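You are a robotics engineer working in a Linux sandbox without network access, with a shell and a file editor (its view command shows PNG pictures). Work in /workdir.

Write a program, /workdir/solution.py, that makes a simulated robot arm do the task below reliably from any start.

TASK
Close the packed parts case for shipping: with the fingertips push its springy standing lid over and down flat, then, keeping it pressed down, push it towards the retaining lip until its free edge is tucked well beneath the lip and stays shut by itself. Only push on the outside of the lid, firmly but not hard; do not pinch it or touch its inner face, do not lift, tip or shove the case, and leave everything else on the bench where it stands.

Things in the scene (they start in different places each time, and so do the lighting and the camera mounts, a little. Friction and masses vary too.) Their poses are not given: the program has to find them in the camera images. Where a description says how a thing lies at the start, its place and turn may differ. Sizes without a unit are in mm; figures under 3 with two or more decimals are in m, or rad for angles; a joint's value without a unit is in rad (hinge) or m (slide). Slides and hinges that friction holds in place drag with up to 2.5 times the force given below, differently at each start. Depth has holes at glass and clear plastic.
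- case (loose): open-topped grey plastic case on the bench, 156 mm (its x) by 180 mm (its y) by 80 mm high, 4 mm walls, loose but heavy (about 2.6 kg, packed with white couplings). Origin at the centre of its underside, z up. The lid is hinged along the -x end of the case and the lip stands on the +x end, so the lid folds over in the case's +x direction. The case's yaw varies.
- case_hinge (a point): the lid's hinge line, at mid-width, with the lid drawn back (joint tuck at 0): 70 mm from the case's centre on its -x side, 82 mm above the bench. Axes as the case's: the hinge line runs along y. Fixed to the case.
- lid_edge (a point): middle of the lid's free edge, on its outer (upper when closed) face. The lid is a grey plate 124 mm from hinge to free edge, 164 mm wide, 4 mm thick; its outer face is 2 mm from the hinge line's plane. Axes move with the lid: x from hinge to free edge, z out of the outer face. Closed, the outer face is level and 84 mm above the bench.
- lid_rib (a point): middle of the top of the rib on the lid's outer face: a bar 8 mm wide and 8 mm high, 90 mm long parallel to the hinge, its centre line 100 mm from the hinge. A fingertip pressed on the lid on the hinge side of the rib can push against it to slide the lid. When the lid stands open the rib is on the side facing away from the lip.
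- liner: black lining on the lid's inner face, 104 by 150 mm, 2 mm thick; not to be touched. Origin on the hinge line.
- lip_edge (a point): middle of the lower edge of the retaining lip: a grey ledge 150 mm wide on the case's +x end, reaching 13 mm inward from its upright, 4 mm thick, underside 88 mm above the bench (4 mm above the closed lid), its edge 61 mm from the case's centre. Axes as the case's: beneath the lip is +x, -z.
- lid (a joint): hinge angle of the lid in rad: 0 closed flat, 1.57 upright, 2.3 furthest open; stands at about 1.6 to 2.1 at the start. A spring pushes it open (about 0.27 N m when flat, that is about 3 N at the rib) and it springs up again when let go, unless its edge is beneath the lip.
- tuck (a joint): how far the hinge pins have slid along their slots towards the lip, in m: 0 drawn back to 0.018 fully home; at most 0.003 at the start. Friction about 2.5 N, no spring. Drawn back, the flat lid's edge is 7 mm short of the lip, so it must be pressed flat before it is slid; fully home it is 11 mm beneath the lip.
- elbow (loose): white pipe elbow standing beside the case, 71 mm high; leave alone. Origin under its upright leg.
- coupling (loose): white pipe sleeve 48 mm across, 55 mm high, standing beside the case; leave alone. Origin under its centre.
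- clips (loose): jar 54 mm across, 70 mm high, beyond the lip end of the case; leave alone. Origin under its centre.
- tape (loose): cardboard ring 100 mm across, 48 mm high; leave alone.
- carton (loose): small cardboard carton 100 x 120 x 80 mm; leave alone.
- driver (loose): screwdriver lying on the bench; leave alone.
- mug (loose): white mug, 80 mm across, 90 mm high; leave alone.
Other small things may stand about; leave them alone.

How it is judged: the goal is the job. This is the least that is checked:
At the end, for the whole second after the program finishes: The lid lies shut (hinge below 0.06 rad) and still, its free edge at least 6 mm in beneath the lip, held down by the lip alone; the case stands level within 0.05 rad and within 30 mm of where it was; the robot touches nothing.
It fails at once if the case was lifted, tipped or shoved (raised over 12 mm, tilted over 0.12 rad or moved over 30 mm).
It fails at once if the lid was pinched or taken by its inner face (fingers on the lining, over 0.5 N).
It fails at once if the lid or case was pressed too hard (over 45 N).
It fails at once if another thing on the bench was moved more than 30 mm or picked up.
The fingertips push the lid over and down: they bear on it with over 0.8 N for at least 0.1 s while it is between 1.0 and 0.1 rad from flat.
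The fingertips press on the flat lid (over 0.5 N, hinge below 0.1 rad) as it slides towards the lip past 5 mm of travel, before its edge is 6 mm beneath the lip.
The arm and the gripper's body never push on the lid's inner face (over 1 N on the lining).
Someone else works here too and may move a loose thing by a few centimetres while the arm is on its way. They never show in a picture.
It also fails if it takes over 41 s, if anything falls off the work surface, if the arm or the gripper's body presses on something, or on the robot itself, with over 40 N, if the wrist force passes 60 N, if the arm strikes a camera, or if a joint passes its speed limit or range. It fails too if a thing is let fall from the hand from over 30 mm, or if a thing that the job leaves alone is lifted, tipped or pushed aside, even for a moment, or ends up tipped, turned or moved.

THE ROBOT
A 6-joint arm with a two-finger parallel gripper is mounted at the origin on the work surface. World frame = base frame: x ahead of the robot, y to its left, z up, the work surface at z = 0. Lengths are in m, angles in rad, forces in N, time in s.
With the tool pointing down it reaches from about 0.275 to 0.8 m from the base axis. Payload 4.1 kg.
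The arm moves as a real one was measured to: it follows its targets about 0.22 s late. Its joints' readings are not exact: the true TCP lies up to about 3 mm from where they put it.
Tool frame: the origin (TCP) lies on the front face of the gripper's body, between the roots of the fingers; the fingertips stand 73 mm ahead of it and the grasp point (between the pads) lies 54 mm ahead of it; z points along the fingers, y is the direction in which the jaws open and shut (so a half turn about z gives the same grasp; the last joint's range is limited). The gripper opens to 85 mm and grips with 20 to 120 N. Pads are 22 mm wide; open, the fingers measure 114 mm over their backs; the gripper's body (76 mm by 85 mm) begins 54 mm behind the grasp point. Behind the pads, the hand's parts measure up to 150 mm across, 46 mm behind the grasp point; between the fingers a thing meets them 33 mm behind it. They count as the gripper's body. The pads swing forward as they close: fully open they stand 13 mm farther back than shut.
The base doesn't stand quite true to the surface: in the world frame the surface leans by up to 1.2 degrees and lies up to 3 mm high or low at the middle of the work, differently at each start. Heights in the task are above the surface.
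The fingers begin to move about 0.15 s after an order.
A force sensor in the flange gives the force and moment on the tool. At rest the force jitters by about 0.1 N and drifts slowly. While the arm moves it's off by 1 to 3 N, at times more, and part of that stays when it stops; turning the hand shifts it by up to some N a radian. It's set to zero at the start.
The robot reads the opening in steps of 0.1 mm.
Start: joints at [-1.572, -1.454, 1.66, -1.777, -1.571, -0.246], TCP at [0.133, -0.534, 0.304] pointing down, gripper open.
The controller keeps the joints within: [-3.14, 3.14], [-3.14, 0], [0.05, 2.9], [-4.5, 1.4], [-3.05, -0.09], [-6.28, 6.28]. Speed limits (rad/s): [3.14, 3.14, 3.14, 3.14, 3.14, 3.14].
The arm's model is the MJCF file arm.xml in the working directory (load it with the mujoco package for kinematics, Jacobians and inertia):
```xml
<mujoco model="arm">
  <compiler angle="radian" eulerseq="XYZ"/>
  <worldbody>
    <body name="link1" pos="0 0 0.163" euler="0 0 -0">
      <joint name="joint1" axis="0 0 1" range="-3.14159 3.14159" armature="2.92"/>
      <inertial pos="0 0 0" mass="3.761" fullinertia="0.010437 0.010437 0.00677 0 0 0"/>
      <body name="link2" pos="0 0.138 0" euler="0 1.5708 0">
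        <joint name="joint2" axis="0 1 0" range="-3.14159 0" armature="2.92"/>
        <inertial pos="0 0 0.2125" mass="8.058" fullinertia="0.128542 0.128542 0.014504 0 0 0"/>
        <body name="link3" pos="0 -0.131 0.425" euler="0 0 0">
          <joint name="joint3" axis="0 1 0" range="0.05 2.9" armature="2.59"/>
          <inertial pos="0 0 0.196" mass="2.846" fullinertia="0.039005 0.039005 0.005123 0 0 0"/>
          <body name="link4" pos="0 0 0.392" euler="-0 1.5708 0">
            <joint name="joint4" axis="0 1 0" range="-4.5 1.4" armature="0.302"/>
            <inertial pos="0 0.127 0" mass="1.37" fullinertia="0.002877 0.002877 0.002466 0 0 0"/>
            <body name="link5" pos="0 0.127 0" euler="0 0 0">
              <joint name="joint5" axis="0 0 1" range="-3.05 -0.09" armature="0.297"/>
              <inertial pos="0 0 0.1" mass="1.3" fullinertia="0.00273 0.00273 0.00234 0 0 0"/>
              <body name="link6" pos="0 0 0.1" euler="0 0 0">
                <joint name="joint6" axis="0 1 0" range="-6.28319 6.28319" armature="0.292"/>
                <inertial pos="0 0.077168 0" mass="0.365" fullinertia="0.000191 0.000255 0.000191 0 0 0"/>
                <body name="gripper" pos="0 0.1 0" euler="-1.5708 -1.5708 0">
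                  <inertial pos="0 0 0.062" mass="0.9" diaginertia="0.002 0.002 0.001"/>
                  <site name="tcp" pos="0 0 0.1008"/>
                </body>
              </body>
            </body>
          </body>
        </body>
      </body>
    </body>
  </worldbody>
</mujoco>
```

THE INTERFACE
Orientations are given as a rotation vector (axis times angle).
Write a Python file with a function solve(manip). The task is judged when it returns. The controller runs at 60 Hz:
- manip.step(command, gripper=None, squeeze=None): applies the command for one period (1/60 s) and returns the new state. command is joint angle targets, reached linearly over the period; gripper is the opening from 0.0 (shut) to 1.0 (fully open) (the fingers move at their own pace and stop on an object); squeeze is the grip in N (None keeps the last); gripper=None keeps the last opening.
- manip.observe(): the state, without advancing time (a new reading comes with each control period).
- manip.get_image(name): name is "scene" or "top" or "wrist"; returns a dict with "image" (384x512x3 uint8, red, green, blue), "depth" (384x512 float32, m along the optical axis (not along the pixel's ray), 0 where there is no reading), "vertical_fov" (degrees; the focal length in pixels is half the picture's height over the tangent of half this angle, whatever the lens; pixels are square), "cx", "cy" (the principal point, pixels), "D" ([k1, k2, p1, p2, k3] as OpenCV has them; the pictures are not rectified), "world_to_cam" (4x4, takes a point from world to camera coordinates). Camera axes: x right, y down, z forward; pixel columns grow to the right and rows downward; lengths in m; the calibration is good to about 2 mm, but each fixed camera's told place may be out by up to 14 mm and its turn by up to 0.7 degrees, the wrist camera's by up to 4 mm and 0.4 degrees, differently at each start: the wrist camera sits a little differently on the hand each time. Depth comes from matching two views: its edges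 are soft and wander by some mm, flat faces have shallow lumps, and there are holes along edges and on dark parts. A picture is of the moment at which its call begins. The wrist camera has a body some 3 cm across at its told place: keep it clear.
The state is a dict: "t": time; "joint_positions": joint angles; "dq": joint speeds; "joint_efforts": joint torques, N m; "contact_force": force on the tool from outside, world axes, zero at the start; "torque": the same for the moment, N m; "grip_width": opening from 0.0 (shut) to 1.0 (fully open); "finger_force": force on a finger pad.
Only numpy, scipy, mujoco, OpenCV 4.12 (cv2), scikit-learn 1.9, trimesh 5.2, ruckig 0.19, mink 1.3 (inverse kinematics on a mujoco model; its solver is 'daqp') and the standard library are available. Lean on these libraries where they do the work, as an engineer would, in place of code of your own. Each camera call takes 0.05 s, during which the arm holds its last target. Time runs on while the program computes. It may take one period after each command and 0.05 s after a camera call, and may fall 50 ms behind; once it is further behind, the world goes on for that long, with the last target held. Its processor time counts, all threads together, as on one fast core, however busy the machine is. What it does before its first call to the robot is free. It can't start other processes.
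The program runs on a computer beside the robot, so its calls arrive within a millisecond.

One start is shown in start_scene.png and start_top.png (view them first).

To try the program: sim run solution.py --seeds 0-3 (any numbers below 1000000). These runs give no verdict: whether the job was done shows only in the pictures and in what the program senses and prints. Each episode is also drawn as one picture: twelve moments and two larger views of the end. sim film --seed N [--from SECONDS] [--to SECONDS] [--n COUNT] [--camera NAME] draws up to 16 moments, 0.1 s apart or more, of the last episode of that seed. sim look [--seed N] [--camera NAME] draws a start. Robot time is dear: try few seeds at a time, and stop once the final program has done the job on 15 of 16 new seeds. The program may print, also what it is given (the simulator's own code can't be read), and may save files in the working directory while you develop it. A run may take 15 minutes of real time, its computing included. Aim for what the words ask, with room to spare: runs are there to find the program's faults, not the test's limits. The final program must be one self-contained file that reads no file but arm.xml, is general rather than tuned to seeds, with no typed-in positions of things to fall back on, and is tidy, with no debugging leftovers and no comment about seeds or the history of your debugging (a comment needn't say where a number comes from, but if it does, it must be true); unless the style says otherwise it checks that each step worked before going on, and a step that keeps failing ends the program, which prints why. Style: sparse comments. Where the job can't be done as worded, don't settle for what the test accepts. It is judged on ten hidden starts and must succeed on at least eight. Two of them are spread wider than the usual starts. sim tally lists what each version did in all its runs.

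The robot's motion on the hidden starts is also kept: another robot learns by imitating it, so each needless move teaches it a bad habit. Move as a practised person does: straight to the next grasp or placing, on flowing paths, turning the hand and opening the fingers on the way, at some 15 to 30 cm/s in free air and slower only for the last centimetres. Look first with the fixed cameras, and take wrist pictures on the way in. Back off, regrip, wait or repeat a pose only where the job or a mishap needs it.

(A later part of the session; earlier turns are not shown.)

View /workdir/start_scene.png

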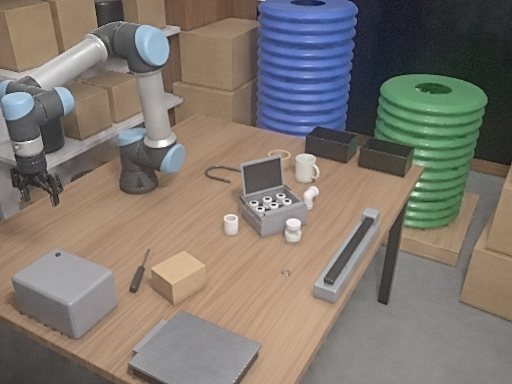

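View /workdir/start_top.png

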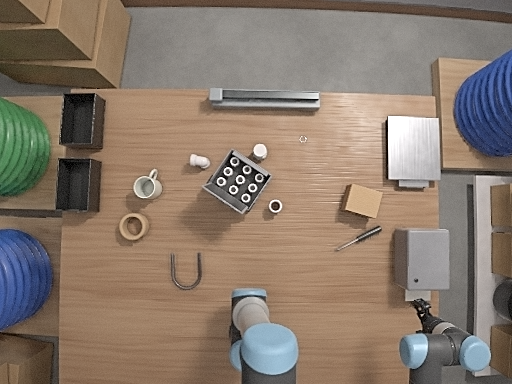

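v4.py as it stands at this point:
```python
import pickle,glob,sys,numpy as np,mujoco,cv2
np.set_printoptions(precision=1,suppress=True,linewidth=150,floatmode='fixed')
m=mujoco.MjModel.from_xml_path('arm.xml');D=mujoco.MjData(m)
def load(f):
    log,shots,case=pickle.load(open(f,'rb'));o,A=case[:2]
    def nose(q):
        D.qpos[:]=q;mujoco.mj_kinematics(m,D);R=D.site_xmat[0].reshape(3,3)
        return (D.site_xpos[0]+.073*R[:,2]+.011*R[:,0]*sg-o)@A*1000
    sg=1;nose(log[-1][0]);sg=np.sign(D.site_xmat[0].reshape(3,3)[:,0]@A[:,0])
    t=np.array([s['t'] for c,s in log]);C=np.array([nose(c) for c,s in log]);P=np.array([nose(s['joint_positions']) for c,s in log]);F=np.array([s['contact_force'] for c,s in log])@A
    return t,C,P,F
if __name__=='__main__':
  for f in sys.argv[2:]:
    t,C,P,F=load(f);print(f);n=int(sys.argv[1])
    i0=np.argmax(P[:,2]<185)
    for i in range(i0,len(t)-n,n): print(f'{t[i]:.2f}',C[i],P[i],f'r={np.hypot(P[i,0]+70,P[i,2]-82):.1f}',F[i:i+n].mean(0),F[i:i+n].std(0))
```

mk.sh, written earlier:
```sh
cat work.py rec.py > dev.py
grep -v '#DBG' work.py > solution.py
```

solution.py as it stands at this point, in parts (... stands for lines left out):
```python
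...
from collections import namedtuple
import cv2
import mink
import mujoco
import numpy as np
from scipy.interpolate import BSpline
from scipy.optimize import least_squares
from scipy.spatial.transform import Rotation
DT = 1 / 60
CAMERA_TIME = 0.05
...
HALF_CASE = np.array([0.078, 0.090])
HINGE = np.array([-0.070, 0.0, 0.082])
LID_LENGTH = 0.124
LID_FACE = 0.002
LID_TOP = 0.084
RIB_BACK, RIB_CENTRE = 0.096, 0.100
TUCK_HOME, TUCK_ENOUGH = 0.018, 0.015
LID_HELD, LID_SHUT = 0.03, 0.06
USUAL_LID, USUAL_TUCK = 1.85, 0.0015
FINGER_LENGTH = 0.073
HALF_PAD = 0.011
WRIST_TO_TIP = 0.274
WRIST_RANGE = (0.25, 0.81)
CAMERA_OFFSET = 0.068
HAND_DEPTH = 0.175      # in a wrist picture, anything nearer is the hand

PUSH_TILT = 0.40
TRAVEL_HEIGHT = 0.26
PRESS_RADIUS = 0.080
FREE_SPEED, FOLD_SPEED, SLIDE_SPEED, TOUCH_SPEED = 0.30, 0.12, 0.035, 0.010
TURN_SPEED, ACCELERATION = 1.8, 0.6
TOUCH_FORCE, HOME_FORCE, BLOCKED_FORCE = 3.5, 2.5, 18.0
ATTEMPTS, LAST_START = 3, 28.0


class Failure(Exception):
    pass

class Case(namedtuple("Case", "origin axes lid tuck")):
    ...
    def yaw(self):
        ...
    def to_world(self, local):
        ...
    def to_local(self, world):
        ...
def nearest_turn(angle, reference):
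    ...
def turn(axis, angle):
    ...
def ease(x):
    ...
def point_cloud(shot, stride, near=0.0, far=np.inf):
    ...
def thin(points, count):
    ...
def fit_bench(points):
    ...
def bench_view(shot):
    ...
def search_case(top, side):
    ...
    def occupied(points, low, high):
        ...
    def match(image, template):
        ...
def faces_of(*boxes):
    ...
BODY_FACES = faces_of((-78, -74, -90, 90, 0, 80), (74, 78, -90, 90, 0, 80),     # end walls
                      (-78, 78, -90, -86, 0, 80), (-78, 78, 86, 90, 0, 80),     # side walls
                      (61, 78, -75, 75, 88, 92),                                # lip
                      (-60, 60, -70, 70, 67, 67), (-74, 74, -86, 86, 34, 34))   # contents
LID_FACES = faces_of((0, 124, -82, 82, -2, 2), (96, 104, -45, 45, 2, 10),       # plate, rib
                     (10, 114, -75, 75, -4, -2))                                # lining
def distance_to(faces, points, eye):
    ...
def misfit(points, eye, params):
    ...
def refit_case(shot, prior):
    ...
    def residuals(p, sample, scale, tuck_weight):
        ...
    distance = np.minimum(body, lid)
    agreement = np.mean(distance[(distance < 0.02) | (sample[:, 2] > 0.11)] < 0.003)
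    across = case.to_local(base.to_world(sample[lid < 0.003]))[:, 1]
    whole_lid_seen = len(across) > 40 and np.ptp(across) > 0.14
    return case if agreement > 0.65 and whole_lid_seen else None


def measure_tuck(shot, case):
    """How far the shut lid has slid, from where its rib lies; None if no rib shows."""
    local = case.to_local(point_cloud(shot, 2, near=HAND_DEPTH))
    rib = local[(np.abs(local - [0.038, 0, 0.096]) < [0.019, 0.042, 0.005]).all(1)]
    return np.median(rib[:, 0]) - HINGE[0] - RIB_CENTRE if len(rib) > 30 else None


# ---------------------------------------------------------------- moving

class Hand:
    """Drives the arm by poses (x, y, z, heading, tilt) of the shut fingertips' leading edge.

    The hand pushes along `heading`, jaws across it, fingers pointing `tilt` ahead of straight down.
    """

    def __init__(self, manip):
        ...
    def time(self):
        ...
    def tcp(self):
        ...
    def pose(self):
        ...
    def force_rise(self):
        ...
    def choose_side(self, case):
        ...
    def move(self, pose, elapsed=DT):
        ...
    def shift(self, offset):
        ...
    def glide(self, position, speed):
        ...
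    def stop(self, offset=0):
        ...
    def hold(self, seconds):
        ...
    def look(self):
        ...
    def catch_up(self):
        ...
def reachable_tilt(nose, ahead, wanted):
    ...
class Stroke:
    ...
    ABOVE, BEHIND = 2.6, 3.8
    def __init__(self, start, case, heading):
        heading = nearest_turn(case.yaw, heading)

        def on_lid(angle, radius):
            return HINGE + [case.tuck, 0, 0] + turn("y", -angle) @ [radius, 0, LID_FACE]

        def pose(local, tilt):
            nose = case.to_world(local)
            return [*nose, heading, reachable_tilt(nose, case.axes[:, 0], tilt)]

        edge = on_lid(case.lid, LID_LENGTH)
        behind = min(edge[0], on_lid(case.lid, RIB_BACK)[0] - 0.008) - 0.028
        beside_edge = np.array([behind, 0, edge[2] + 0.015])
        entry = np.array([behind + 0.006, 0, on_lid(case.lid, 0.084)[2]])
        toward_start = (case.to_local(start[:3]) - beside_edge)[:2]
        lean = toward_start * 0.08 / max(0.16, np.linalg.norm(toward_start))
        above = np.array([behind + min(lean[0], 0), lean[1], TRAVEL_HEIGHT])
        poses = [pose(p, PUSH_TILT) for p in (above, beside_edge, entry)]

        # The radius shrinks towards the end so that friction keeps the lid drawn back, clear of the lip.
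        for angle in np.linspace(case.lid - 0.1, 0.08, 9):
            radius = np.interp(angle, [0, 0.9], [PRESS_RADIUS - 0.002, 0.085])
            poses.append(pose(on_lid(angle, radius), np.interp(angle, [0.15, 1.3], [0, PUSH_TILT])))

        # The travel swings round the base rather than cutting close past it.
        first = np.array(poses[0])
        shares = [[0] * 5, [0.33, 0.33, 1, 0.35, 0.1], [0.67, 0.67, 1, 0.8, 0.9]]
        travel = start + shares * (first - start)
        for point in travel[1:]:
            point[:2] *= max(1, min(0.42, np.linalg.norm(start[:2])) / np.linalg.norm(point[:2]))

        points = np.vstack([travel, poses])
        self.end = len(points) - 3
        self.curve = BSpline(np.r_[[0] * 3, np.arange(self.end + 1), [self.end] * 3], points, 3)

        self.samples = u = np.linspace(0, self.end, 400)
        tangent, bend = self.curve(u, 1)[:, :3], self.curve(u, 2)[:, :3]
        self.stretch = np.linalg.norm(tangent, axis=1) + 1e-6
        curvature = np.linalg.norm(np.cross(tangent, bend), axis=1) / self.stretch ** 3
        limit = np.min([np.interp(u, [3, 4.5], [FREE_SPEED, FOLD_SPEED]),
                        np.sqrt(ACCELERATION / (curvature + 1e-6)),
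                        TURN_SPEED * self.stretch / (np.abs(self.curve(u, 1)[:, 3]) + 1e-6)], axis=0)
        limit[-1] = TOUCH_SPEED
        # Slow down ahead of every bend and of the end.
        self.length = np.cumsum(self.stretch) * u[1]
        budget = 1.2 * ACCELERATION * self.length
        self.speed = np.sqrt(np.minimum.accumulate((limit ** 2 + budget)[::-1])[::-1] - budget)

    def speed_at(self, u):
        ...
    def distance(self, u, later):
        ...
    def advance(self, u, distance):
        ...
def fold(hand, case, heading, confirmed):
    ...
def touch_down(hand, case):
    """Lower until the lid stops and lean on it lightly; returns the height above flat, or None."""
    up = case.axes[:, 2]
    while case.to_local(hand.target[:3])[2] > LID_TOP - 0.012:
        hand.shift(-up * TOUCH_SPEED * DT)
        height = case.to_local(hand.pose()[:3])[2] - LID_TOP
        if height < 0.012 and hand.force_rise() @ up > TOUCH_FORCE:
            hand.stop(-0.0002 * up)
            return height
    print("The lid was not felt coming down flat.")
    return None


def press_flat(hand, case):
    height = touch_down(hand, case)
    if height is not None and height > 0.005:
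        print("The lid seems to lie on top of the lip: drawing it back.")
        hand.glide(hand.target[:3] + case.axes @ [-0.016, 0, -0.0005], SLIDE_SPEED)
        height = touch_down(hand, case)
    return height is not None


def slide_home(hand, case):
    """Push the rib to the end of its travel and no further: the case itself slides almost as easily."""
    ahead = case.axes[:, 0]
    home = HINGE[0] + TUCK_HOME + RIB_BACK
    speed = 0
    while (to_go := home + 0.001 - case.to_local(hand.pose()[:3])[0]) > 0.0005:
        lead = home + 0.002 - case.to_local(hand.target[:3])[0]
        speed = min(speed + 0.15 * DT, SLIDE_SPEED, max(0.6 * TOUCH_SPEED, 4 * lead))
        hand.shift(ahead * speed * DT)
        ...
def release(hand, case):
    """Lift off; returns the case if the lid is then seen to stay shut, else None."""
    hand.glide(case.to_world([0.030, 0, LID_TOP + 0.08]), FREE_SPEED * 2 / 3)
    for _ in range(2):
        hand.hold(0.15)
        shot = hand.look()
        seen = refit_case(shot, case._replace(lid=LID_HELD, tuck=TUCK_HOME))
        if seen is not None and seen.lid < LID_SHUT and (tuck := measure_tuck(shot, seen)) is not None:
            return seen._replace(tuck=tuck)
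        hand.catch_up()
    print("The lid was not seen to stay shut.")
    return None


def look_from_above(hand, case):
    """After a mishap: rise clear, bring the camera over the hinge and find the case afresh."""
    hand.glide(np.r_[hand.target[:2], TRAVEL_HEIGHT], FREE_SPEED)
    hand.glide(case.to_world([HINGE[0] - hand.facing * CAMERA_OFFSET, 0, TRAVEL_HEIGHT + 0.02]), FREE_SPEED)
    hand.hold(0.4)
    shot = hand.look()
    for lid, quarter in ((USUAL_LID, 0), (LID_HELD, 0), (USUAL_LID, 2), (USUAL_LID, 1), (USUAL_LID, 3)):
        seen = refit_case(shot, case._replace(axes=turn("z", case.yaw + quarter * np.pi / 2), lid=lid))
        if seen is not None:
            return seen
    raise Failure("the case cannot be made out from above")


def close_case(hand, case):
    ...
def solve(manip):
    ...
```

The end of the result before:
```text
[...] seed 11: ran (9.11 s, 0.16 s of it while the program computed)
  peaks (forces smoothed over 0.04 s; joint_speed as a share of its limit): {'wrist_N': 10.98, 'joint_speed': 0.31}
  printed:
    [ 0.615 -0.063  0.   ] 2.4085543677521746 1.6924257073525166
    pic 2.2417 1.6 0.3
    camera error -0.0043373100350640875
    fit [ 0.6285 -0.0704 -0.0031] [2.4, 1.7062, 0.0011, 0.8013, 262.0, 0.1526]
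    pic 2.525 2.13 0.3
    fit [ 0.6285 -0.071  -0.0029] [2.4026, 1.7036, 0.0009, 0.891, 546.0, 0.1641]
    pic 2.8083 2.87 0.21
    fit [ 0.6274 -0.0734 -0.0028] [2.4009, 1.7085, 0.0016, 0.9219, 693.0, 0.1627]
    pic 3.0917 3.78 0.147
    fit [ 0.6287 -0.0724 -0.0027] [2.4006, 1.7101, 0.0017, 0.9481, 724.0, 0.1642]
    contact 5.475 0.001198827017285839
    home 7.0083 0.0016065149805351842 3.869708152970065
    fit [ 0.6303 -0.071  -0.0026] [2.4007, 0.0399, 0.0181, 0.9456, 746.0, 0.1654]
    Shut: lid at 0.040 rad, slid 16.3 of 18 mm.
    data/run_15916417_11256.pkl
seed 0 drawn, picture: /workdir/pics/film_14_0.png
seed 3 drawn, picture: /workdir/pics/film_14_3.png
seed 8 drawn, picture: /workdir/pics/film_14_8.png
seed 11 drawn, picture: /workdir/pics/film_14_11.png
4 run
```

```bash
cd /workdir; python v4.py 6 data/run_15916459* data/run_15916417* | awk '$1>4.2'
```

```bash
cd /workdir; sim film --seed 3 --from 2.6 --to 7.8 --n 16 --camera scene; sim film --seed 11 --from 2.8 --to 7.8 --n 16 --camera wrist
```

```text
data/run_15916459_11252.pkl
4.23 [-17.9   0.0 149.4] [-41.1  -0.3 160.5] r=83.6 [-11.6   6.3   0.4] [0.9 0.4 0.4]
4.33 [ -9.3   0.0 141.1] [-30.3  -0.4 155.7] r=83.8 [-10.1   7.0   0.5] [1.0 0.3 0.7]
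4.43 [ -2.2   0.0 131.3] [-20.4  -0.4 149.2] r=83.6 [-9.9  6.0  1.2] [0.6 0.4 0.4]
4.53 [  3.2   0.0 120.4] [-11.7  -0.5 141.2] r=83.0 [-9.8  5.5  1.9] [0.4 0.7 0.6]
4.63 [  7.1   0.0 108.7] [ -4.5  -0.5 131.7] r=82.2 [-10.1   6.5   2.9] [0.6 0.9 0.9]
4.73 [ 9.2  0.0 98.6] [  1.2  -0.5 121.1] r=81.2 [-9.3  6.8  3.3] [0.6 0.8 0.6]
4.83 [10.1  0.0 92.3] [  5.4  -0.4 110.5] r=80.6 [-8.7  5.8  3.4] [0.4 0.5 0.5]
4.93 [10.3  0.0 90.1] [  8.0  -0.4 101.6] r=80.5 [-7.9  5.2  3.4] [0.6 0.4 0.4]
5.03 [10.3  0.0 89.1] [ 9.5 -0.3 95.6] r=80.6 [-8.2  5.6  3.1] [0.5 0.5 0.3]
5.13 [10.3  0.0 88.1] [10.1 -0.3 92.3] r=80.8 [-8.4  6.3  3.5] [0.4 0.5 0.6]
5.23 [10.3  0.0 87.1] [10.3 -0.3 90.3] r=80.8 [-8.1  4.9  3.5] [0.4 0.5 0.5]
5.33 [10.3  0.0 86.1] [10.5 -0.3 88.9] r=80.8 [-6.8  4.9  3.6] [0.1 0.2 0.5]
5.43 [10.3  0.0 85.1] [10.5 -0.3 87.7] r=80.7 [-7.3  5.4  3.7] [0.3 0.2 0.3]
5.53 [10.3  0.0 84.1] [10.6 -0.3 86.6] r=80.7 [-7.1  5.3  3.8] [0.4 0.2 0.3]
5.63 [10.3  0.0 83.1] [10.6 -0.3 85.6] r=80.7 [-7.1  5.1  3.7] [0.4 0.4 0.3]
5.73 [10.3  0.0 82.1] [10.6 -0.3 84.6] r=80.6 [-7.2  4.8  3.9] [0.5 0.1 0.4]
5.83 [10.3  0.0 81.1] [10.6 -0.3 83.6] r=80.6 [-7.1  4.7  4.4] [0.3 0.2 1.1]
5.93 [10.3  0.0 80.1] [10.5 -0.4 82.7] r=80.5 [-7.1  5.8  9.7] [0.4 0.6 1.6]
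6.03 [10.7 -0.4 82.3] [10.3 -0.5 82.2] r=80.3 [-6.8  7.1 11.1] [0.4 0.2 1.1]
6.13 [12.3 -0.4 82.3] [10.4 -0.6 82.4] r=80.4 [-10.7   7.3   7.8] [1.9 0.3 0.8]
6.23 [15.4 -0.4 82.3] [10.7 -0.6 82.7] r=80.7 [-13.3   7.4   5.6] [0.2 0.1 0.4]
6.33 [18.9 -0.4 82.3] [12.3 -0.6 82.8] r=82.3 [-13.6   7.0   5.2] [0.3 0.4 0.4]
6.43 [22.4 -0.4 82.3] [14.9 -0.6 82.8] r=84.9 [-13.5   7.4   4.9] [0.2 0.3 0.3]
6.53 [25.9 -0.4 82.3] [18.0 -0.7 82.8] r=88.0 [-13.7   7.3   4.6] [0.5 0.4 0.2]
6.63 [29.4 -0.4 82.3] [21.4 -0.7 82.9] r=91.4 [-13.7   6.0   4.6] [0.2 0.5 0.2]
6.73 [32.9 -0.4 82.3] [24.8 -0.7 82.9] r=94.8 [-13.9   6.9   4.4] [0.5 0.4 0.4]
6.83 [36.4 -0.4 82.3] [28.2 -0.7 82.9] r=98.2 [-14.4   6.3   5.0] [0.4 0.6 0.7]
6.93 [39.6 -0.4 82.3] [31.7 -0.7 82.9] r=101.7 [-14.4   6.6   4.3] [0.2 0.3 0.5]
7.03 [41.8 -0.4 82.3] [35.1 -0.7 82.9] r=105.1 [-14.4   6.4   4.3] [0.8 0.3 0.4]
7.13 [43.2 -0.4 82.3] [38.0 -0.7 82.9] r=108.0 [-13.7   6.0   4.5] [0.2 0.3 0.6]
7.23 [44.2 -0.4 82.3] [40.3 -0.7 82.9] r=110.3 [-14.3   5.9   3.5] [0.6 0.3 0.4]
7.33 [44.8 -0.4 82.3] [41.9 -0.7 82.8] r=111.9 [-14.7   6.3   3.9] [0.2 0.3 0.3]
7.43 [45.4 -0.4 82.3] [43.0 -0.7 82.8] r=113.1 [-14.9   5.9   3.7] [0.2 0.3 0.2]
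7.53 [46.0 -0.4 82.3] [43.9 -0.7 82.8] r=113.9 [-14.3   5.4   3.8] [0.1 0.1 0.2]
7.63 [46.6 -0.4 82.3] [44.6 -0.7 82.8] r=114.6 [-14.9   5.5   3.4] [0.8 0.2 0.3]
7.73 [43.4 -0.6 86.9] [44.8 -0.7 82.9] r=114.8 [-12.2   5.2   1.5] [1.3 0.2 0.9]
7.83 [ 41.1  -0.5 100.1] [44.5 -0.6 84.2] r=114.5 [-8.7  5.5  0.4] [0.6 0.3 1.0]
7.93 [ 37.9  -0.4 118.5] [43.2 -0.5 90.2] r=113.5 [-9.4  6.7 -1.1] [0.7 0.6 0.2]
8.03 [ 34.5  -0.2 137.9] [ 40.9  -0.5 102.0] r=112.7 [-9.2  6.3 -1.1] [0.7 0.5 0.7]
8.13 [ 31.7  -0.1 154.3] [ 37.9  -0.6 117.9] r=113.7 [-9.3  7.2 -0.4] [0.7 0.6 0.5]
8.23 [ 30.1  -0.0 163.3] [ 34.8  -0.7 134.8] r=117.4 [-10.3   6.2   0.0] [0.4 0.5 0.4]
data/run_15916417_11256.pkl
4.22 [ -0.5   0.0 128.0] [-18.5  -0.5 147.2] r=83.1 [-1.5 -0.7  1.9] [0.3 0.3 0.8]
4.33 [  4.4   0.0 116.9] [-10.3  -0.6 138.6] r=82.2 [-2.3 -1.2  3.4] [0.8 1.1 0.8]
4.42 [  7.7   0.0 105.1] [ -3.6  -0.6 128.6] r=81.1 [-0.3 -0.9  4.3] [0.7 0.4 0.7]
4.53 [ 9.2  0.0 96.1] [  1.7  -0.6 117.8] r=80.1 [ 1.2 -0.6  4.0] [0.5 0.8 0.6]
4.62 [ 9.8  0.0 91.1] [  5.5  -0.5 107.4] r=79.6 [ 0.9 -0.7  4.0] [0.7 0.5 0.6]
4.72 [ 9.9  0.0 89.8] [ 7.8 -0.4 99.3] r=79.7 [-0.5 -2.2  3.1] [0.8 0.5 0.6]
4.83 [ 9.9  0.0 88.8] [ 8.8 -0.4 94.4] r=79.7 [-3.0 -2.5  3.8] [0.5 0.3 0.4]
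4.92 [ 9.9  0.0 87.8] [ 9.2 -0.3 91.7] r=79.8 [-3.8 -2.2  3.4] [0.5 0.5 0.3]
5.03 [ 9.9  0.0 86.8] [ 9.3 -0.3 90.0] r=79.7 [-3.0 -1.9  4.1] [0.4 0.3 0.3]
5.12 [ 9.9  0.0 85.8] [ 9.4 -0.3 88.6] r=79.7 [-2.9 -2.5  4.1] [0.3 0.2 0.2]
5.22 [ 9.9  0.0 84.8] [ 9.5 -0.3 87.5] r=79.7 [-3.1 -2.7  4.1] [0.4 0.2 0.3]
5.33 [ 9.9  0.0 83.8] [ 9.5 -0.3 86.4] r=79.6 [-1.7 -2.3  4.8] [0.3 0.3 0.5]
5.42 [ 9.9  0.0 82.8] [ 9.5 -0.3 85.5] r=79.6 [-0.2 -1.6  9.1] [1.0 0.3 1.7]
5.53 [ 9.8 -0.3 85.0] [ 9.5 -0.4 84.8] r=79.5 [ 1.4 -0.7 11.4] [0.3 0.4 0.8]
5.62 [11.4 -0.3 85.0] [ 9.5 -0.5 85.1] r=79.6 [-1.8 -0.8  7.7] [2.0 0.2 1.3]
5.72 [14.5 -0.3 85.0] [ 9.8 -0.5 85.4] r=79.9 [-5.0 -0.8  5.4] [0.3 0.1 0.4]
5.83 [18.0 -0.3 85.0] [11.4 -0.5 85.5] r=81.5 [-5.2 -1.2  4.7] [0.3 0.6 0.3]
5.92 [21.5 -0.3 85.0] [14.1 -0.5 85.5] r=84.1 [-4.8 -1.8  4.1] [0.4 0.2 0.3]
6.03 [25.0 -0.3 85.0] [17.2 -0.5 85.5] r=87.2 [-4.1 -1.1  3.8] [0.4 0.5 0.5]
6.12 [28.5 -0.3 85.0] [20.5 -0.5 85.5] r=90.6 [-4.3 -1.4  4.1] [0.3 0.4 0.2]
6.22 [32.0 -0.3 85.0] [23.9 -0.5 85.5] r=94.0 [-4.5 -1.1  3.7] [0.5 0.4 0.4]
6.33 [35.5 -0.3 85.0] [27.4 -0.5 85.5] r=97.5 [-4.9 -0.3  3.6] [0.5 0.3 0.4]
6.42 [38.9 -0.3 85.0] [30.9 -0.4 85.5] r=100.9 [-3.9 -0.4  3.2] [0.5 0.4 0.4]
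6.53 [41.3 -0.3 85.0] [34.3 -0.4 85.5] r=104.4 [-3.7 -0.7  3.8] [0.3 0.2 0.2]
6.62 [42.9 -0.3 85.0] [37.4 -0.4 85.5] r=107.5 [-3.6 -0.7  3.0] [0.8 0.4 0.7]
6.72 [43.9 -0.3 85.0] [39.8 -0.4 85.5] r=109.9 [-4.2 -1.0  3.0] [0.2 0.4 0.3]
6.83 [44.6 -0.3 85.0] [41.6 -0.4 85.5] r=111.7 [-4.2 -1.3  3.2] [0.5 0.2 0.4]
6.92 [45.2 -0.3 85.0] [42.9 -0.4 85.5] r=112.9 [-6.1 -1.4  3.2] [1.5 0.2 0.5]
7.03 [42.9 -0.4 85.6] [43.5 -0.4 85.6] r=113.5 [-6.8 -1.3  2.5] [0.8 0.3 0.2]
7.12 [41.9 -0.4 91.7] [43.8 -0.3 85.7] r=113.8 [-2.1 -0.2  2.0] [1.6 0.4 0.4]
7.22 [ 39.4  -0.3 106.9] [43.4 -0.3 87.6] r=113.5 [-0.3 -0.7 -0.2] [0.8 0.6 0.7]
7.33 [ 36.2  -0.2 126.5] [41.8 -0.3 95.1] r=112.6 [-0.4 -0.4 -2.1] [0.3 0.7 0.4]
7.42 [ 33.0  -0.1 145.6] [ 39.2  -0.3 108.4] r=112.3 [-0.1  0.1 -0.7] [0.5 0.5 0.4]
7.53 [ 30.7  -0.0 159.7] [ 36.1  -0.4 125.1] r=114.5 [-0.2 -0.0 -0.4] [0.4 0.2 0.4]
7.62 [ 30.0  -0.0 164.0] [ 33.2  -0.4 141.4] r=119.1 [-0.1 -0.7  1.2] [0.4 0.6 0.2]
```

```text
picture: /workdir/pics/part_0_3.png
picture: /workdir/pics/part_1_11.png
```

View /workdir/pics/part_0_3.png

View /workdir/pics/part_1_11.png

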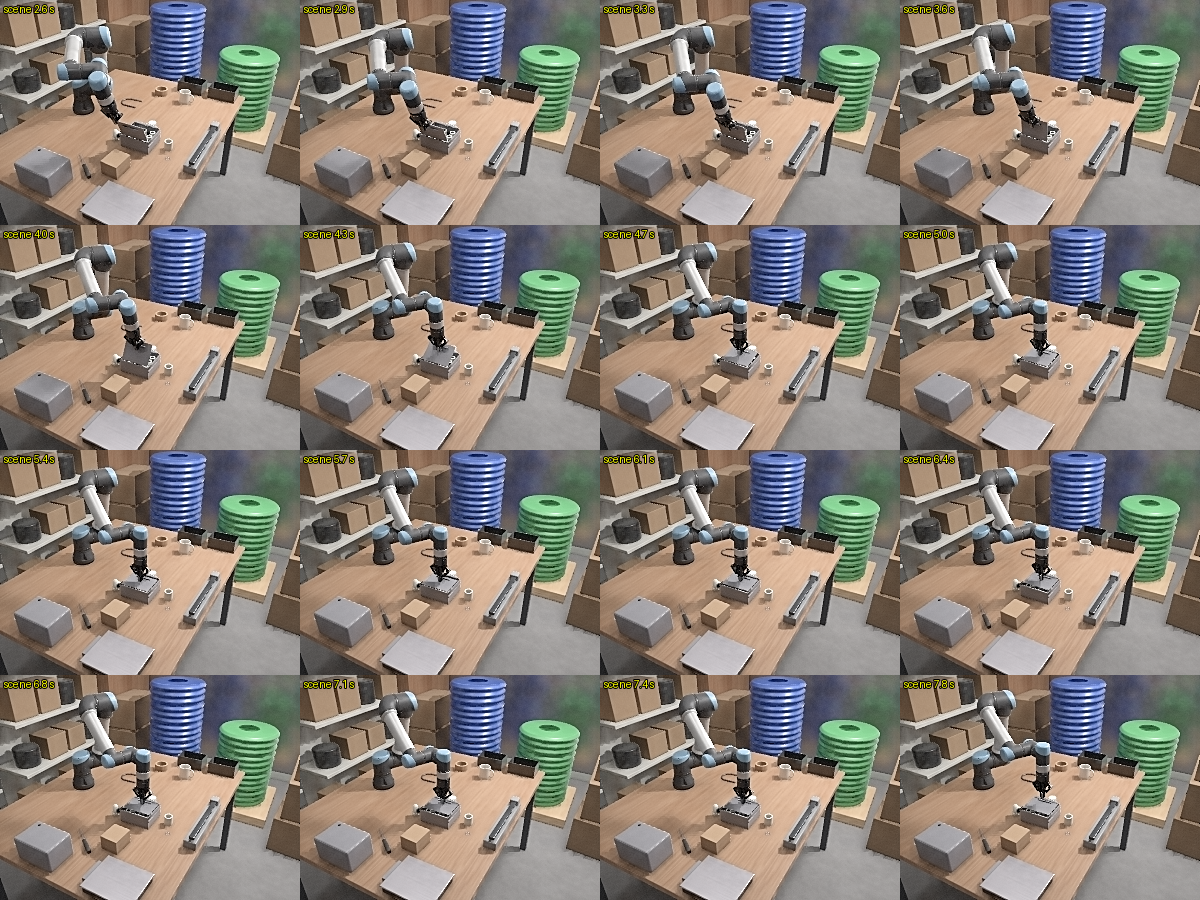

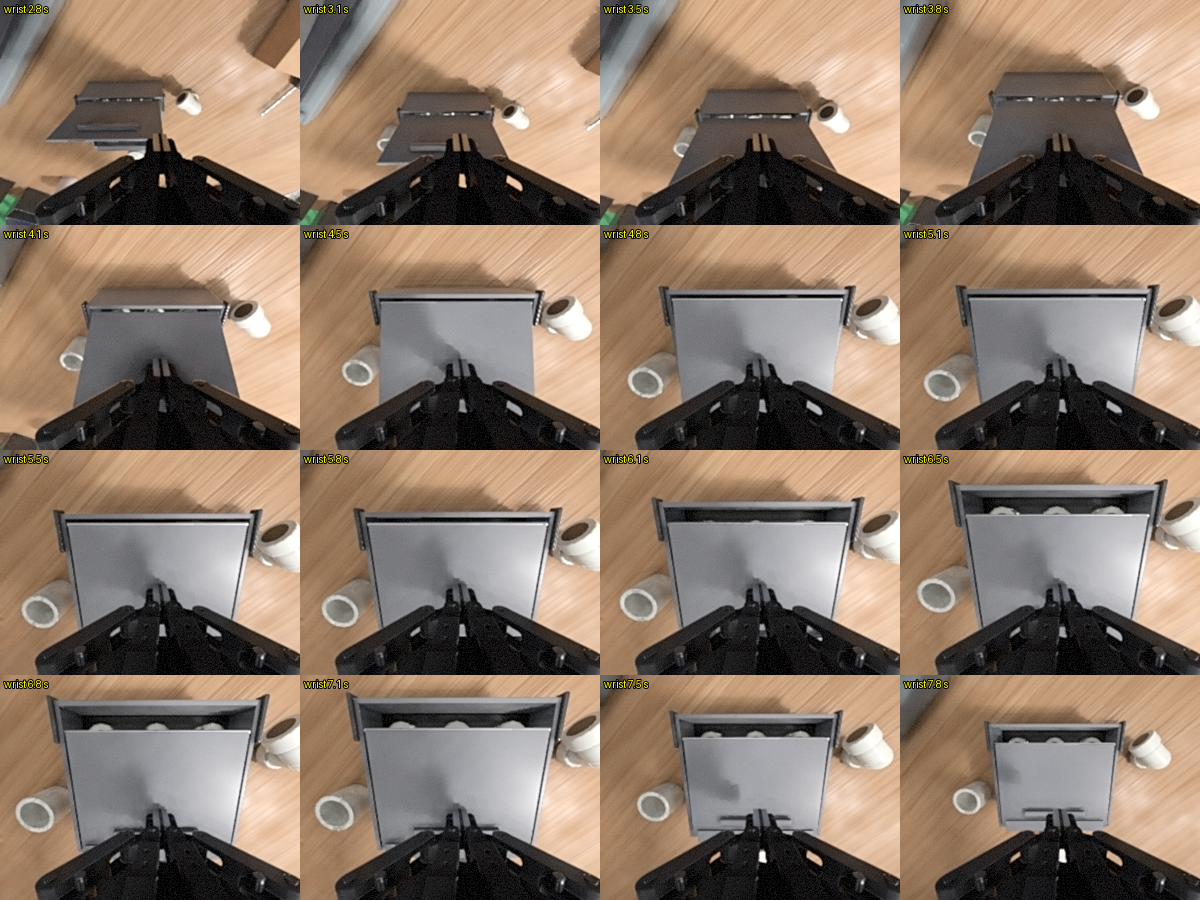

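```bash
cd /workdir; cat > t6.py <<'E'
from solution import *
from v4 import load
import pickle,glob
np.set_printoptions(precision=1,suppress=True,linewidth=150)
for f in sorted(glob.glob('data/run_*'))+sorted(glob.glob('old/run_1559*')):
    log,shots,c=pickle.load(open(f,'rb'));c=Case(*c);sh=shots[-1][2]
    s=refit_case(sh,c._replace(lid=.03,tuck=.018));L=s.to_local(point_cloud(sh,2,near=.175))
    rib=L[(np.abs(L-[0.038,0,0.096])<[0.019,0.042,0.005]).all(1)];top=rib[rib[:,2]>np.median(rib[:,2])]
    t,C,P,F=load(f);k=np.argmax(F[:,2]*(P[:,2]<90)-100*(P[:,2]>90))
    rise=[np.median(F[i-2:i+1,2])-np.median(F[i-26:i-11,2]) for i in range(k-12) if P[i,2]<96]
    print(len(rib),np.percentile(rib[:,0],[5,50,95])*1e3-30,np.percentile(top[:,0],[5,50,95])*1e3-30,np.percentile(rib[:,2],[5,50,95])*1e3,round(s.tuck,4),'rise',np.round(max(rise),1),
     [round(refit_case(sh,c._replace(lid=.03,tuck=k)).tuck,4) for k in(.008,.013)])
E
python t6.py
```

```text
330 [13.6 18.4 21.4] [15.6 17.5 20.4] [91.9 95.2 96.5] 0.0175 rise 0.9 [np.float64(0.0127), np.float64(0.0153)]
160 [13.8 16.4 20.5] [14.7 18.0 20.2] [92.1 95.5 97.0] 0.0164 rise 1.0 [np.float64(0.0081), np.float64(0.0139)]
336 [14.5 18.0 21.7] [14.9 17.9 20.9] [91.6 95.2 96.5] 0.0173 rise 0.9 [np.float64(0.0128), np.float64(0.0152)]
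154 [13.4 16.3 23.8] [14.0 16.8 20.1] [91.7 95.1 96.8] 0.018 rise 1.4 [np.float64(0.0084), np.float64(0.014)]
311 [13.9 17.8 21.7] [16.0 17.8 20.7] [91.8 94.9 96.1] 0.018 rise 1.1 [np.float64(0.0103), np.float64(0.0163)]
122 [12.7 16.2 21.2] [ 4.2 16.5 20.3] [92.7 95.2 96.9] 0.0165 rise 1.3 [np.float64(0.0069), np.float64(0.0128)]
```

```bash
cd /workdir; python - <<'E'
s=open('work.py').read()
def rep(a,b):
    global s
    assert s.count(a)==1,a
    s=s.replace(a,b)
rep("""    return np.median(rib[:, 0]) - HINGE[0] - RIB_CENTRE if len(rib) > 30 else None
""","""    if len(rib) < 30:
        return None
    crest = rib[rib[:, 2] >= np.median(rib[:, 2])]
    return np.median(crest[:, 0]) - HINGE[0] - RIB_CENTRE
""")
rep("= 3.5, 2.5, 18.0","= 4.0, 2.5, 18.0")
open('work.py','w').write(s)
E
sh mk.sh; mv data/run_* old/
cat > inj.py <<'E'

_slide=slide_home; _n=[0]
def slide_home(hand,case):
    _n[0]+=1
    if _n[0]<=2: hand.glide(hand.target[:3]+case.axes[:,0]*(0.002,0.0255)[_n[0]-1]-(0.0 if _n[0]==1 else 0.015)*case.axes[:,0],0.03); hand.hold(.4)
    else: _slide(hand,case)
E
cat work.py inj.py rec.py > devA.py
cat > inj2.py <<'E'

_press=press_flat; _n=[0]
def press_flat(hand,case):
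    _n[0]+=1
    if _n[0]==1:
        hand.hold(.1)
    return _press(hand,case)
E
sed 's/radius = np.interp(angle, \[0, 0.9\], \[PRESS_RADIUS - 0.002, 0.085\])/radius = np.interp(angle, [0.3, 0.9], [0.106, 0.085])/' work.py > w2.py; cat w2.py rec.py > devB.py
sim run devA.py --seeds 11; sim run devB.py --seeds 1
```

```text
seed 11: ran (24.96 s, 0.16 s of it while the program computed)
  peaks (forces smoothed over 0.04 s; joint_speed as a share of its limit): {'wrist_N': 27.53, 'joint_speed': 0.51}
  printed:
    [ 0.615 -0.063  0.   ] 2.4085543677521746 1.6924257073525166
    pic 2.2417 1.6 0.3
    camera error -0.0043373100350640875
    fit [ 0.6285 -0.0704 -0.0031] [2.4, 1.7062, 0.0011, 0.8013, 262.0, 0.1526]
    pic 2.525 2.13 0.3
    fit [ 0.6285 -0.071  -0.0029] [2.4026, 1.7036, 0.0009, 0.891, 546.0, 0.1641]
    pic 2.8083 2.87 0.21
    fit [ 0.6274 -0.0734 -0.0028] [2.4009, 1.7085, 0.0016, 0.9219, 693.0, 0.1627]
    pic 3.0917 3.78 0.147
    fit [ 0.6287 -0.0724 -0.0027] [2.4006, 1.7101, 0.0017, 0.9481, 724.0, 0.1642]
    contact 5.4917 0.0010901096987139536
    fit [ 0.6089 -0.0528 -0.0029] [2.3833, 0.9008, 0.0178, 0.9296, 682.0, 0.1633]
    fit [ 0.607  -0.0505 -0.003 ] [2.381, 0.9142, 0.0175, 0.9365, 735.0, 0.1645]
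    The lid was not seen to stay shut.
    fit [ 0.5958 -0.0415 -0.0033] [2.3782, 1.6322, 0.0021, 0.6777, 212.0, 0.1619]
    pic 8.6583 0.02 0.035
    fit [ 0.6064 -0.0514 -0.0031] [2.387, 1.537, 0.0055, 0.7939, 194.0, 0.1576]
    pic 8.9417 0.58 0.169
    fit [ 0.6064 -0.0509 -0.0033] [2.3826, 1.5774, 0.0101, 0.8221, 256.0, 0.1627]
    pic 9.225 1.88 0.084
    fit [ 0.6064 -0.051  -0.0031] [2.3834, 1.5889, 0.0117, 0.8708, 533.0, 0.1604]
    pic 9.5083 3.1 0.218
    fit [ 0.6069 -0.0505 -0.0031] [2.3826, 1.5905, 0.0125, 0.8818, 650.0, 0.1627]
    contact 11.3917 0.009447726063566628
    The lid seems to lie on top of the lip: drawing it back.
    contact 12.4917 0.007154776671955354
    fit [ 0.5859 -0.0314 -0.0033] [2.3788, 0.91, 0.018, 0.9378, 656.0, 0.1634]
    fit [ 0.5841 -0.0297 -0.0033] [2.381, 0.8551, 0.0123, 0.9086, 698.0, 0.1624]
    The lid was not seen to stay shut.
    fit [ 0.5832 -0.0296 -0.0035] [2.3766, 1.638, 0.0172, 0.8078, 237.0, 0.1649]
    pic 15.725 0.02 0.035
    fit [ 0.5831 -0.0299 -0.0035] [2.3767, 1.6409, 0.0178, 0.8103, 231.0, 0.1627]
    pic 16.0083 0.6 0.161
    fit [ 0.5832 -0.0295 -0.0037] [2.377, 1.6439, 0.0179, 0.826, 281.0, 0.1639]
    pic 16.2917 1.91 0.08
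    fit [ 0.5835 -0.029  -0.0035] [2.3772, 1.6422, 0.018, 0.8792, 549.0, 0.1632]
    pic 16.575 3.11 0.217
    fit [ 0.5835 -0.029  -0.0034] [2.3777, 1.6434, 0.0182, 0.9129, 675.0, 0.163]
    contact 18.475 0.01009359105398229
    The lid seems to lie on top of the lip: drawing it back.
    contact 19.575 0.007736376281352805
    home 21.375 0.00041955664537893234 0.9615695423475419
    fit [ 0.6435 -0.096  -0.0024] [2.2553, -0.1293, 0.0169, 0.2891, 36.0, 0.1627]
    fit [ 0.5681 -0.0132 -0.0036] [2.3742, 0.7849, 0.0137, 0.894, 703.0, 0.1617]
    The lid was not seen to stay shut.
    fit [ 0.5648 -0.012  -0.0038] [2.3774, 1.6428, 0.0174, 0.7917, 187.0, 0.1624]
    Stopped: the lid would not stay tucked (angle 1.64 rad, slid 17 mm)
    data/run_16030598_16788.pkl
seed 11 drawn, picture: /workdir/pics/film_15_11.png
1 run
seed 1: ran (27.08 s, 0.15 s of it while the program computed)
  peaks (forces smoothed over 0.04 s; joint_speed as a share of its limit): {'wrist_N': 21.53, 'joint_speed': 0.34}
  printed:
    [0.651 0.039 0.   ] 0.6283185307179586 2.113750064635481
    pic 2.3167 2.17 0.256
    camera error -0.0025663949013239873
    fit [ 6.499e-01  1.980e-02 -5.000e-04] [0.7992, 2.0838, 0.0013, 0.7964, 228.0, 0.1648]
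    pic 2.6 2.97 0.232
    fit [ 6.501e-01  1.950e-02 -3.000e-04] [0.7983, 2.0874, 0.0016, 0.8067, 198.0, 0.1605]
    pic 2.8833 3.89 0.131
    fit [ 6.501e-01  1.920e-02 -2.000e-04] [0.7984, 2.0877, 0.0016, 0.8366, 218.0, 0.1582]
    contact 5.25 0.007968668829496692
    The lid seems to lie on top of the lip: drawing it back.
    contact 6.2833 0.006597110256872332
    home 7.6167 0.00045516615977863467 -0.4109700832302353
    fit [ 6.628e-01  3.200e-02 -5.000e-04] [0.7727, 0.7305, 0.0156, 0.6748, 89.0, 0.156]
    fit [ 6.718e-01  4.090e-02 -6.000e-04] [0.7751, 0.9221, 0.0175, 0.8582, 101.0, 0.1618]
    The lid was not seen to stay shut.
    fit [ 6.709e-01  4.240e-02 -6.000e-04] [0.7728, 1.5559, 0.0074, 0.8244, 245.0, 0.1621]
    pic 10.3667 0.02 0.035
    fit [ 6.705e-01  4.220e-02 -6.000e-04] [0.7794, 1.609, 0.0139, 0.8388, 263.0, 0.1605]
    pic 10.65 0.71 0.093
    fit [ 6.711e-01  4.230e-02 -6.000e-04] [0.7757, 1.6393, 0.0171, 0.8103, 250.0, 0.1662]
    pic 10.9333 2.32 0.179
    fit [ 6.715e-01  4.110e-02 -6.000e-04] [0.7743, 1.6421, 0.0179, 0.8494, 251.0, 0.1636]
    pic 11.2167 3.51 0.178
    fit [ 0.6713  0.0408 -0.0007] [0.7751, 1.6415, 0.0178, 0.84, 252.0, 0.1607]
    contact 13.2 0.010164653079335603
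    The lid seems to lie on top of the lip: drawing it back.
    contact 14.4333 0.00704721294894213
    home 15.3333 0.0004387742548147486 -0.290664564891649
    fit [ 0.7118  0.0791 -0.0012] [-2.4271, 0.391, 0.0173, 0.6399, 85.0, 0.1655]
    fit [ 0.6939  0.0622 -0.001 ] [0.7416, 0.9259, 0.0177, 0.8561, 118.0, 0.1592]
    The lid was not seen to stay shut.
    fit [ 0.6928  0.0633 -0.0009] [0.7426, 1.649, 0.0187, 0.8316, 257.0, 0.1659]
    pic 18.1 0.02 0.035
    fit [ 0.6929  0.0631 -0.0009] [0.7422, 1.644, 0.0181, 0.8303, 271.0, 0.1661]
    pic 18.3833 0.72 0.094
    fit [ 0.6934  0.0641 -0.0009] [0.7408, 1.6488, 0.0177, 0.8, 239.0, 0.1635]
    pic 18.6667 2.33 0.18
    fit [ 0.6933  0.063  -0.0009] [0.7432, 1.6419, 0.0179, 0.8571, 244.0, 0.1621]
    pic 18.95 3.51 0.177
    fit [ 0.6936  0.0624 -0.001 ] [0.7438, 1.6421, 0.0179, 0.8379, 203.0, 0.1654]
    contact 20.9333 0.010113115764201402
    The lid seems to lie on top of the lip: drawing it back.
    contact 22.1667 0.006996210347171239
    home 23.05 0.000486016092546504 0.0641507555635158
    fit [ 0.717   0.0837 -0.0013] [0.7147, 0.9125, 0.0179, 0.8414, 92.0, 0.1633]
    fit [ 0.7164  0.0835 -0.0013] [0.6848, 0.9505, 0.0177, 0.8536, 98.0, 0.1614]
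    The lid was not seen to stay shut.
    fit [ 0.7164  0.0846 -0.0012] [0.7128, 1.6489, 0.0184, 0.8294, 275.0, 0.1612]
    Stopped: the lid would not stay tucked (angle 1.65 rad, slid 18 mm)
    data/run_16080613_19130.pkl
seed 1 drawn, picture: /workdir/pics/film_16_1.png
1 run
```

```bash
cd /workdir; python - <<'E'
s=open('work.py').read()
def rep(a,b):
    global s
    assert s.count(a)==1,a
    s=s.replace(a,b)
i,j=s.index('def measure_tuck'),s.index('# ---------------------------------------------------------------- moving')
s=s[:i]+'''def measure_tuck(shot, case):
    """How far the shut lid has slid, by its rear edge or its rib, whichever the camera is over; or None."""
    local = case.to_local(point_cloud(shot, 2, near=HAND_DEPTH))
    if case.to_local(np.linalg.inv(shot["world_to_cam"])[:3, 3])[0] < 0:
        plate = local[(np.abs(local - [-0.052, 0, LID_TOP]) < [0.020, 0.060, 0.002]).all(1)]
        return np.percentile(plate[:, 0], 2) - HINGE[0] if len(plate) > 100 else None
    rib = local[(np.abs(local - [0.038, 0, 0.096]) < [0.019, 0.042, 0.005]).all(1)]
    return np.median(rib[:, 0]) - HINGE[0] - RIB_CENTRE if len(rib) > 30 else None


'''+s[j:]
i,j=s.index('def press_flat'),s.index('def slide_home')
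s=s[:i]+'''def press_flat(hand, case):
    height = touch_down(hand, case)
    if height is not None and height > FLAT_WITHIN:
        print("The lid lies on top of the lip: drawing it back.")
        hand.glide(hand.target[:3] + case.axes @ [-0.018, 0, -0.0022], SLIDE_SPEED / 2)
        height = touch_down(hand, case)
    if height is None or height > FLAT_WITHIN:
        print("The lid did not come down flat.")
        return False
    return True


'''+s[j:]
rep('''    print("The lid was not felt coming down flat.")
''','')
rep("PRESS_RADIUS = 0.080\n","PRESS_RADIUS = 0.080\nFLAT_WITHIN = 0.0055\n")
rep('''    """Lift off; returns the case if the lid is then seen to stay shut, else None."""
    hand.glide(case.to_world([0.030, 0, LID_TOP + 0.08]), FREE_SPEED * 2 / 3)
''','''    """Lift off; returns the case if the lid is then seen to stay shut, else None."""
    # Back as well as up: should the lid follow, its rib would catch fingers that rose straight.
    hand.glide(hand.target[:3] + case.axes @ [-0.038, 0, 0.066], LIFT_SPEED)
''')
rep("FREE_SPEED, FOLD_SPEED, SLIDE_SPEED, TOUCH_SPEED = 0.30, 0.12, 0.035, 0.010","FREE_SPEED, LIFT_SPEED, FOLD_SPEED, SLIDE_SPEED, TOUCH_SPEED = 0.30, 0.20, 0.12, 0.035, 0.010")
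rep('''    """After a mishap: rise clear, bring the camera over the hinge and find the case afresh."""
''','''    """After a mishap: let the lid up, rise clear, bring the camera over the hinge and find the case afresh."""
    x, y, z = case.to_local(hand.target[:3])
    if z < HINGE[2] + LID_LENGTH:
        hand.glide(case.to_world([min(x, HINGE[0] - 0.04), y, max(z, 0.16)]), FOLD_SPEED)
''')
rep("    hand.hold(0.4)\n","    hand.hold(0.6)\n")
open('work.py','w').write(s)
E
sh mk.sh; mv data/run_* old/; python - <<'E'
from solution import *
import pickle,glob
for f in sorted(glob.glob('old/run_159*'))+sorted(glob.glob('old/run_1559*')):
    log,shots,c=pickle.load(open(f,'rb'));c=Case(*c);sh=shots[-1][2]
    s=refit_case(sh,c._replace(lid=.03,tuck=.018));print(measure_tuck(sh,s))
E
cat > inj.py <<'E'

_slide=slide_home; _n=[0]
def slide_home(hand,case):
    _n[0]+=1
    if _n[0]<=2: hand.glide(hand.target[:3]+case.axes[:,0]*(0.002,0.0105)[_n[0]-1],0.03); hand.hold(.4)
    else: _slide(hand,case)
E
cat work.py inj.py rec.py > devA.py
sed 's/radius = np.interp(angle, \[0, 0.9\], \[PRESS_RADIUS - 0.002, 0.085\])/radius = np.interp(angle, [0.3, 0.9], [0.103 if case.tuck<.0035 and start[1]<-.4 else .078, 0.085])/' work.py > w2.py; cat w2.py rec.py > devB.py
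sim run devA.py --seeds 11; sim run devB.py --seeds 11
```

```text
0.018404517484822996
0.018423956801341367
0.018037006643496833
0.017065035765688685
0.017847370524981504
0.0172890620858119
seed 11: ran (21.07 s, 0.16 s of it while the program computed)
  peaks (forces smoothed over 0.04 s; joint_speed as a share of its limit): {'wrist_N': 11.93, 'joint_speed': 0.53}
  printed:
    [ 0.615 -0.063  0.   ] 2.4085543677521746 1.6924257073525166
    pic 2.2417 1.6 0.3
    camera error -0.0043373100350640875
    fit [ 0.6285 -0.0704 -0.0031] [2.4, 1.7062, 0.0011, 0.8013, 262.0, 0.1526]
    pic 2.525 2.13 0.3
    fit [ 0.6285 -0.071  -0.0029] [2.4026, 1.7036, 0.0009, 0.891, 546.0, 0.1641]
    pic 2.8083 2.87 0.21
    fit [ 0.6274 -0.0734 -0.0028] [2.4009, 1.7085, 0.0016, 0.9219, 693.0, 0.1627]
    pic 3.0917 3.78 0.147
    fit [ 0.6287 -0.0724 -0.0027] [2.4006, 1.7101, 0.0017, 0.9481, 724.0, 0.1642]
    contact 5.4917 0.0010901096987139536
    fit [ 0.6479 -0.0871 -0.0023] [2.4052, 0.7903, 0.0179, 0.7819, 671.0, 0.1612]
    fit [ 0.6439 -0.0833 -0.0023] [2.4005, 0.9907, 0.0202, 0.801, 687.0, 0.1647]
    The lid was not seen to stay shut.
    fit [ 0.6313 -0.0735 -0.0027] [2.3981, 1.6056, -0.0, 0.8111, 126.0, 0.1604]
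    pic 10.0417 0.01 0.035
    fit [ 0.6301 -0.0721 -0.0027] [2.4009, 1.6078, -0.0015, 0.8268, 124.0, 0.1576]
    pic 10.325 0.37 0.205
    fit [ 0.6297 -0.072  -0.0029] [2.4023, 1.6329, 0.002, 0.8402, 146.0, 0.159]
    pic 10.6083 1.39 0.158
    fit [ 0.6297 -0.0718 -0.0029] [2.4022, 1.6447, 0.0027, 0.8562, 374.0, 0.1658]
    pic 10.8917 2.44 0.126
    fit [ 0.6293 -0.0717 -0.0027] [2.403, 1.645, 0.0027, 0.9099, 660.0, 0.1636]
    pic 11.175 3.59 0.169
    fit [ 0.6296 -0.0716 -0.0027] [2.4015, 1.644, 0.0028, 0.9292, 728.0, 0.1624]
    contact 13.5917 0.0010757461536968355
    fit [ 0.6306 -0.0718 -0.0025] [2.4038, 0.0409, 0.0129, 0.9347, 680.0, 0.1665]
    contact 17.7083 0.0012382724829675118
    home 18.9917 0.0006140742313739539 3.213846930567397
    fit [ 0.6306 -0.0712 -0.0026] [2.3987, 0.0391, 0.018, 0.9239, 727.0, 0.1655]
    Shut: lid at 0.039 rad, slid 18.5 of 18 mm.
    data/run_16230406_20802.pkl
seed 11 drawn, picture: /workdir/pics/film_17_11.png
1 run
seed 11: ran (10.99 s, 0.16 s of it while the program computed)
  peaks (forces smoothed over 0.04 s; joint_speed as a share of its limit): {'wrist_N': 23.21, 'joint_speed': 0.31}
  printed:
    [ 0.615 -0.063  0.   ] 2.4085543677521746 1.6924257073525166
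    pic 2.2417 1.6 0.3
    camera error -0.0043373100350640875
    fit [ 0.6285 -0.0704 -0.0031] [2.4, 1.7062, 0.0011, 0.8013, 262.0, 0.1526]
    pic 2.525 2.13 0.3
    fit [ 0.6285 -0.071  -0.0029] [2.4026, 1.7036, 0.0009, 0.891, 546.0, 0.1641]
    pic 2.8083 2.87 0.21
    fit [ 0.6274 -0.0734 -0.0028] [2.4009, 1.7085, 0.0016, 0.9219, 693.0, 0.1627]
    pic 3.0917 3.78 0.147
    fit [ 0.6287 -0.0724 -0.0027] [2.4006, 1.7101, 0.0017, 0.9481, 724.0, 0.1642]
    contact 5.0417 0.010084217499497394
    The lid lies on top of the lip: drawing it back.
    contact 7.525 0.0011270473392323843
    home 8.9083 0.0016094594148141905 3.3986021945880256
    fit [ 0.6302 -0.0713 -0.0025] [2.405, 0.0399, 0.018, 0.9398, 730.0, 0.1662]
    Shut: lid at 0.040 rad, slid 18.1 of 18 mm.
    data/run_16250656_22364.pkl
seed 11 drawn, picture: /workdir/pics/film_18_11.png
1 run
```

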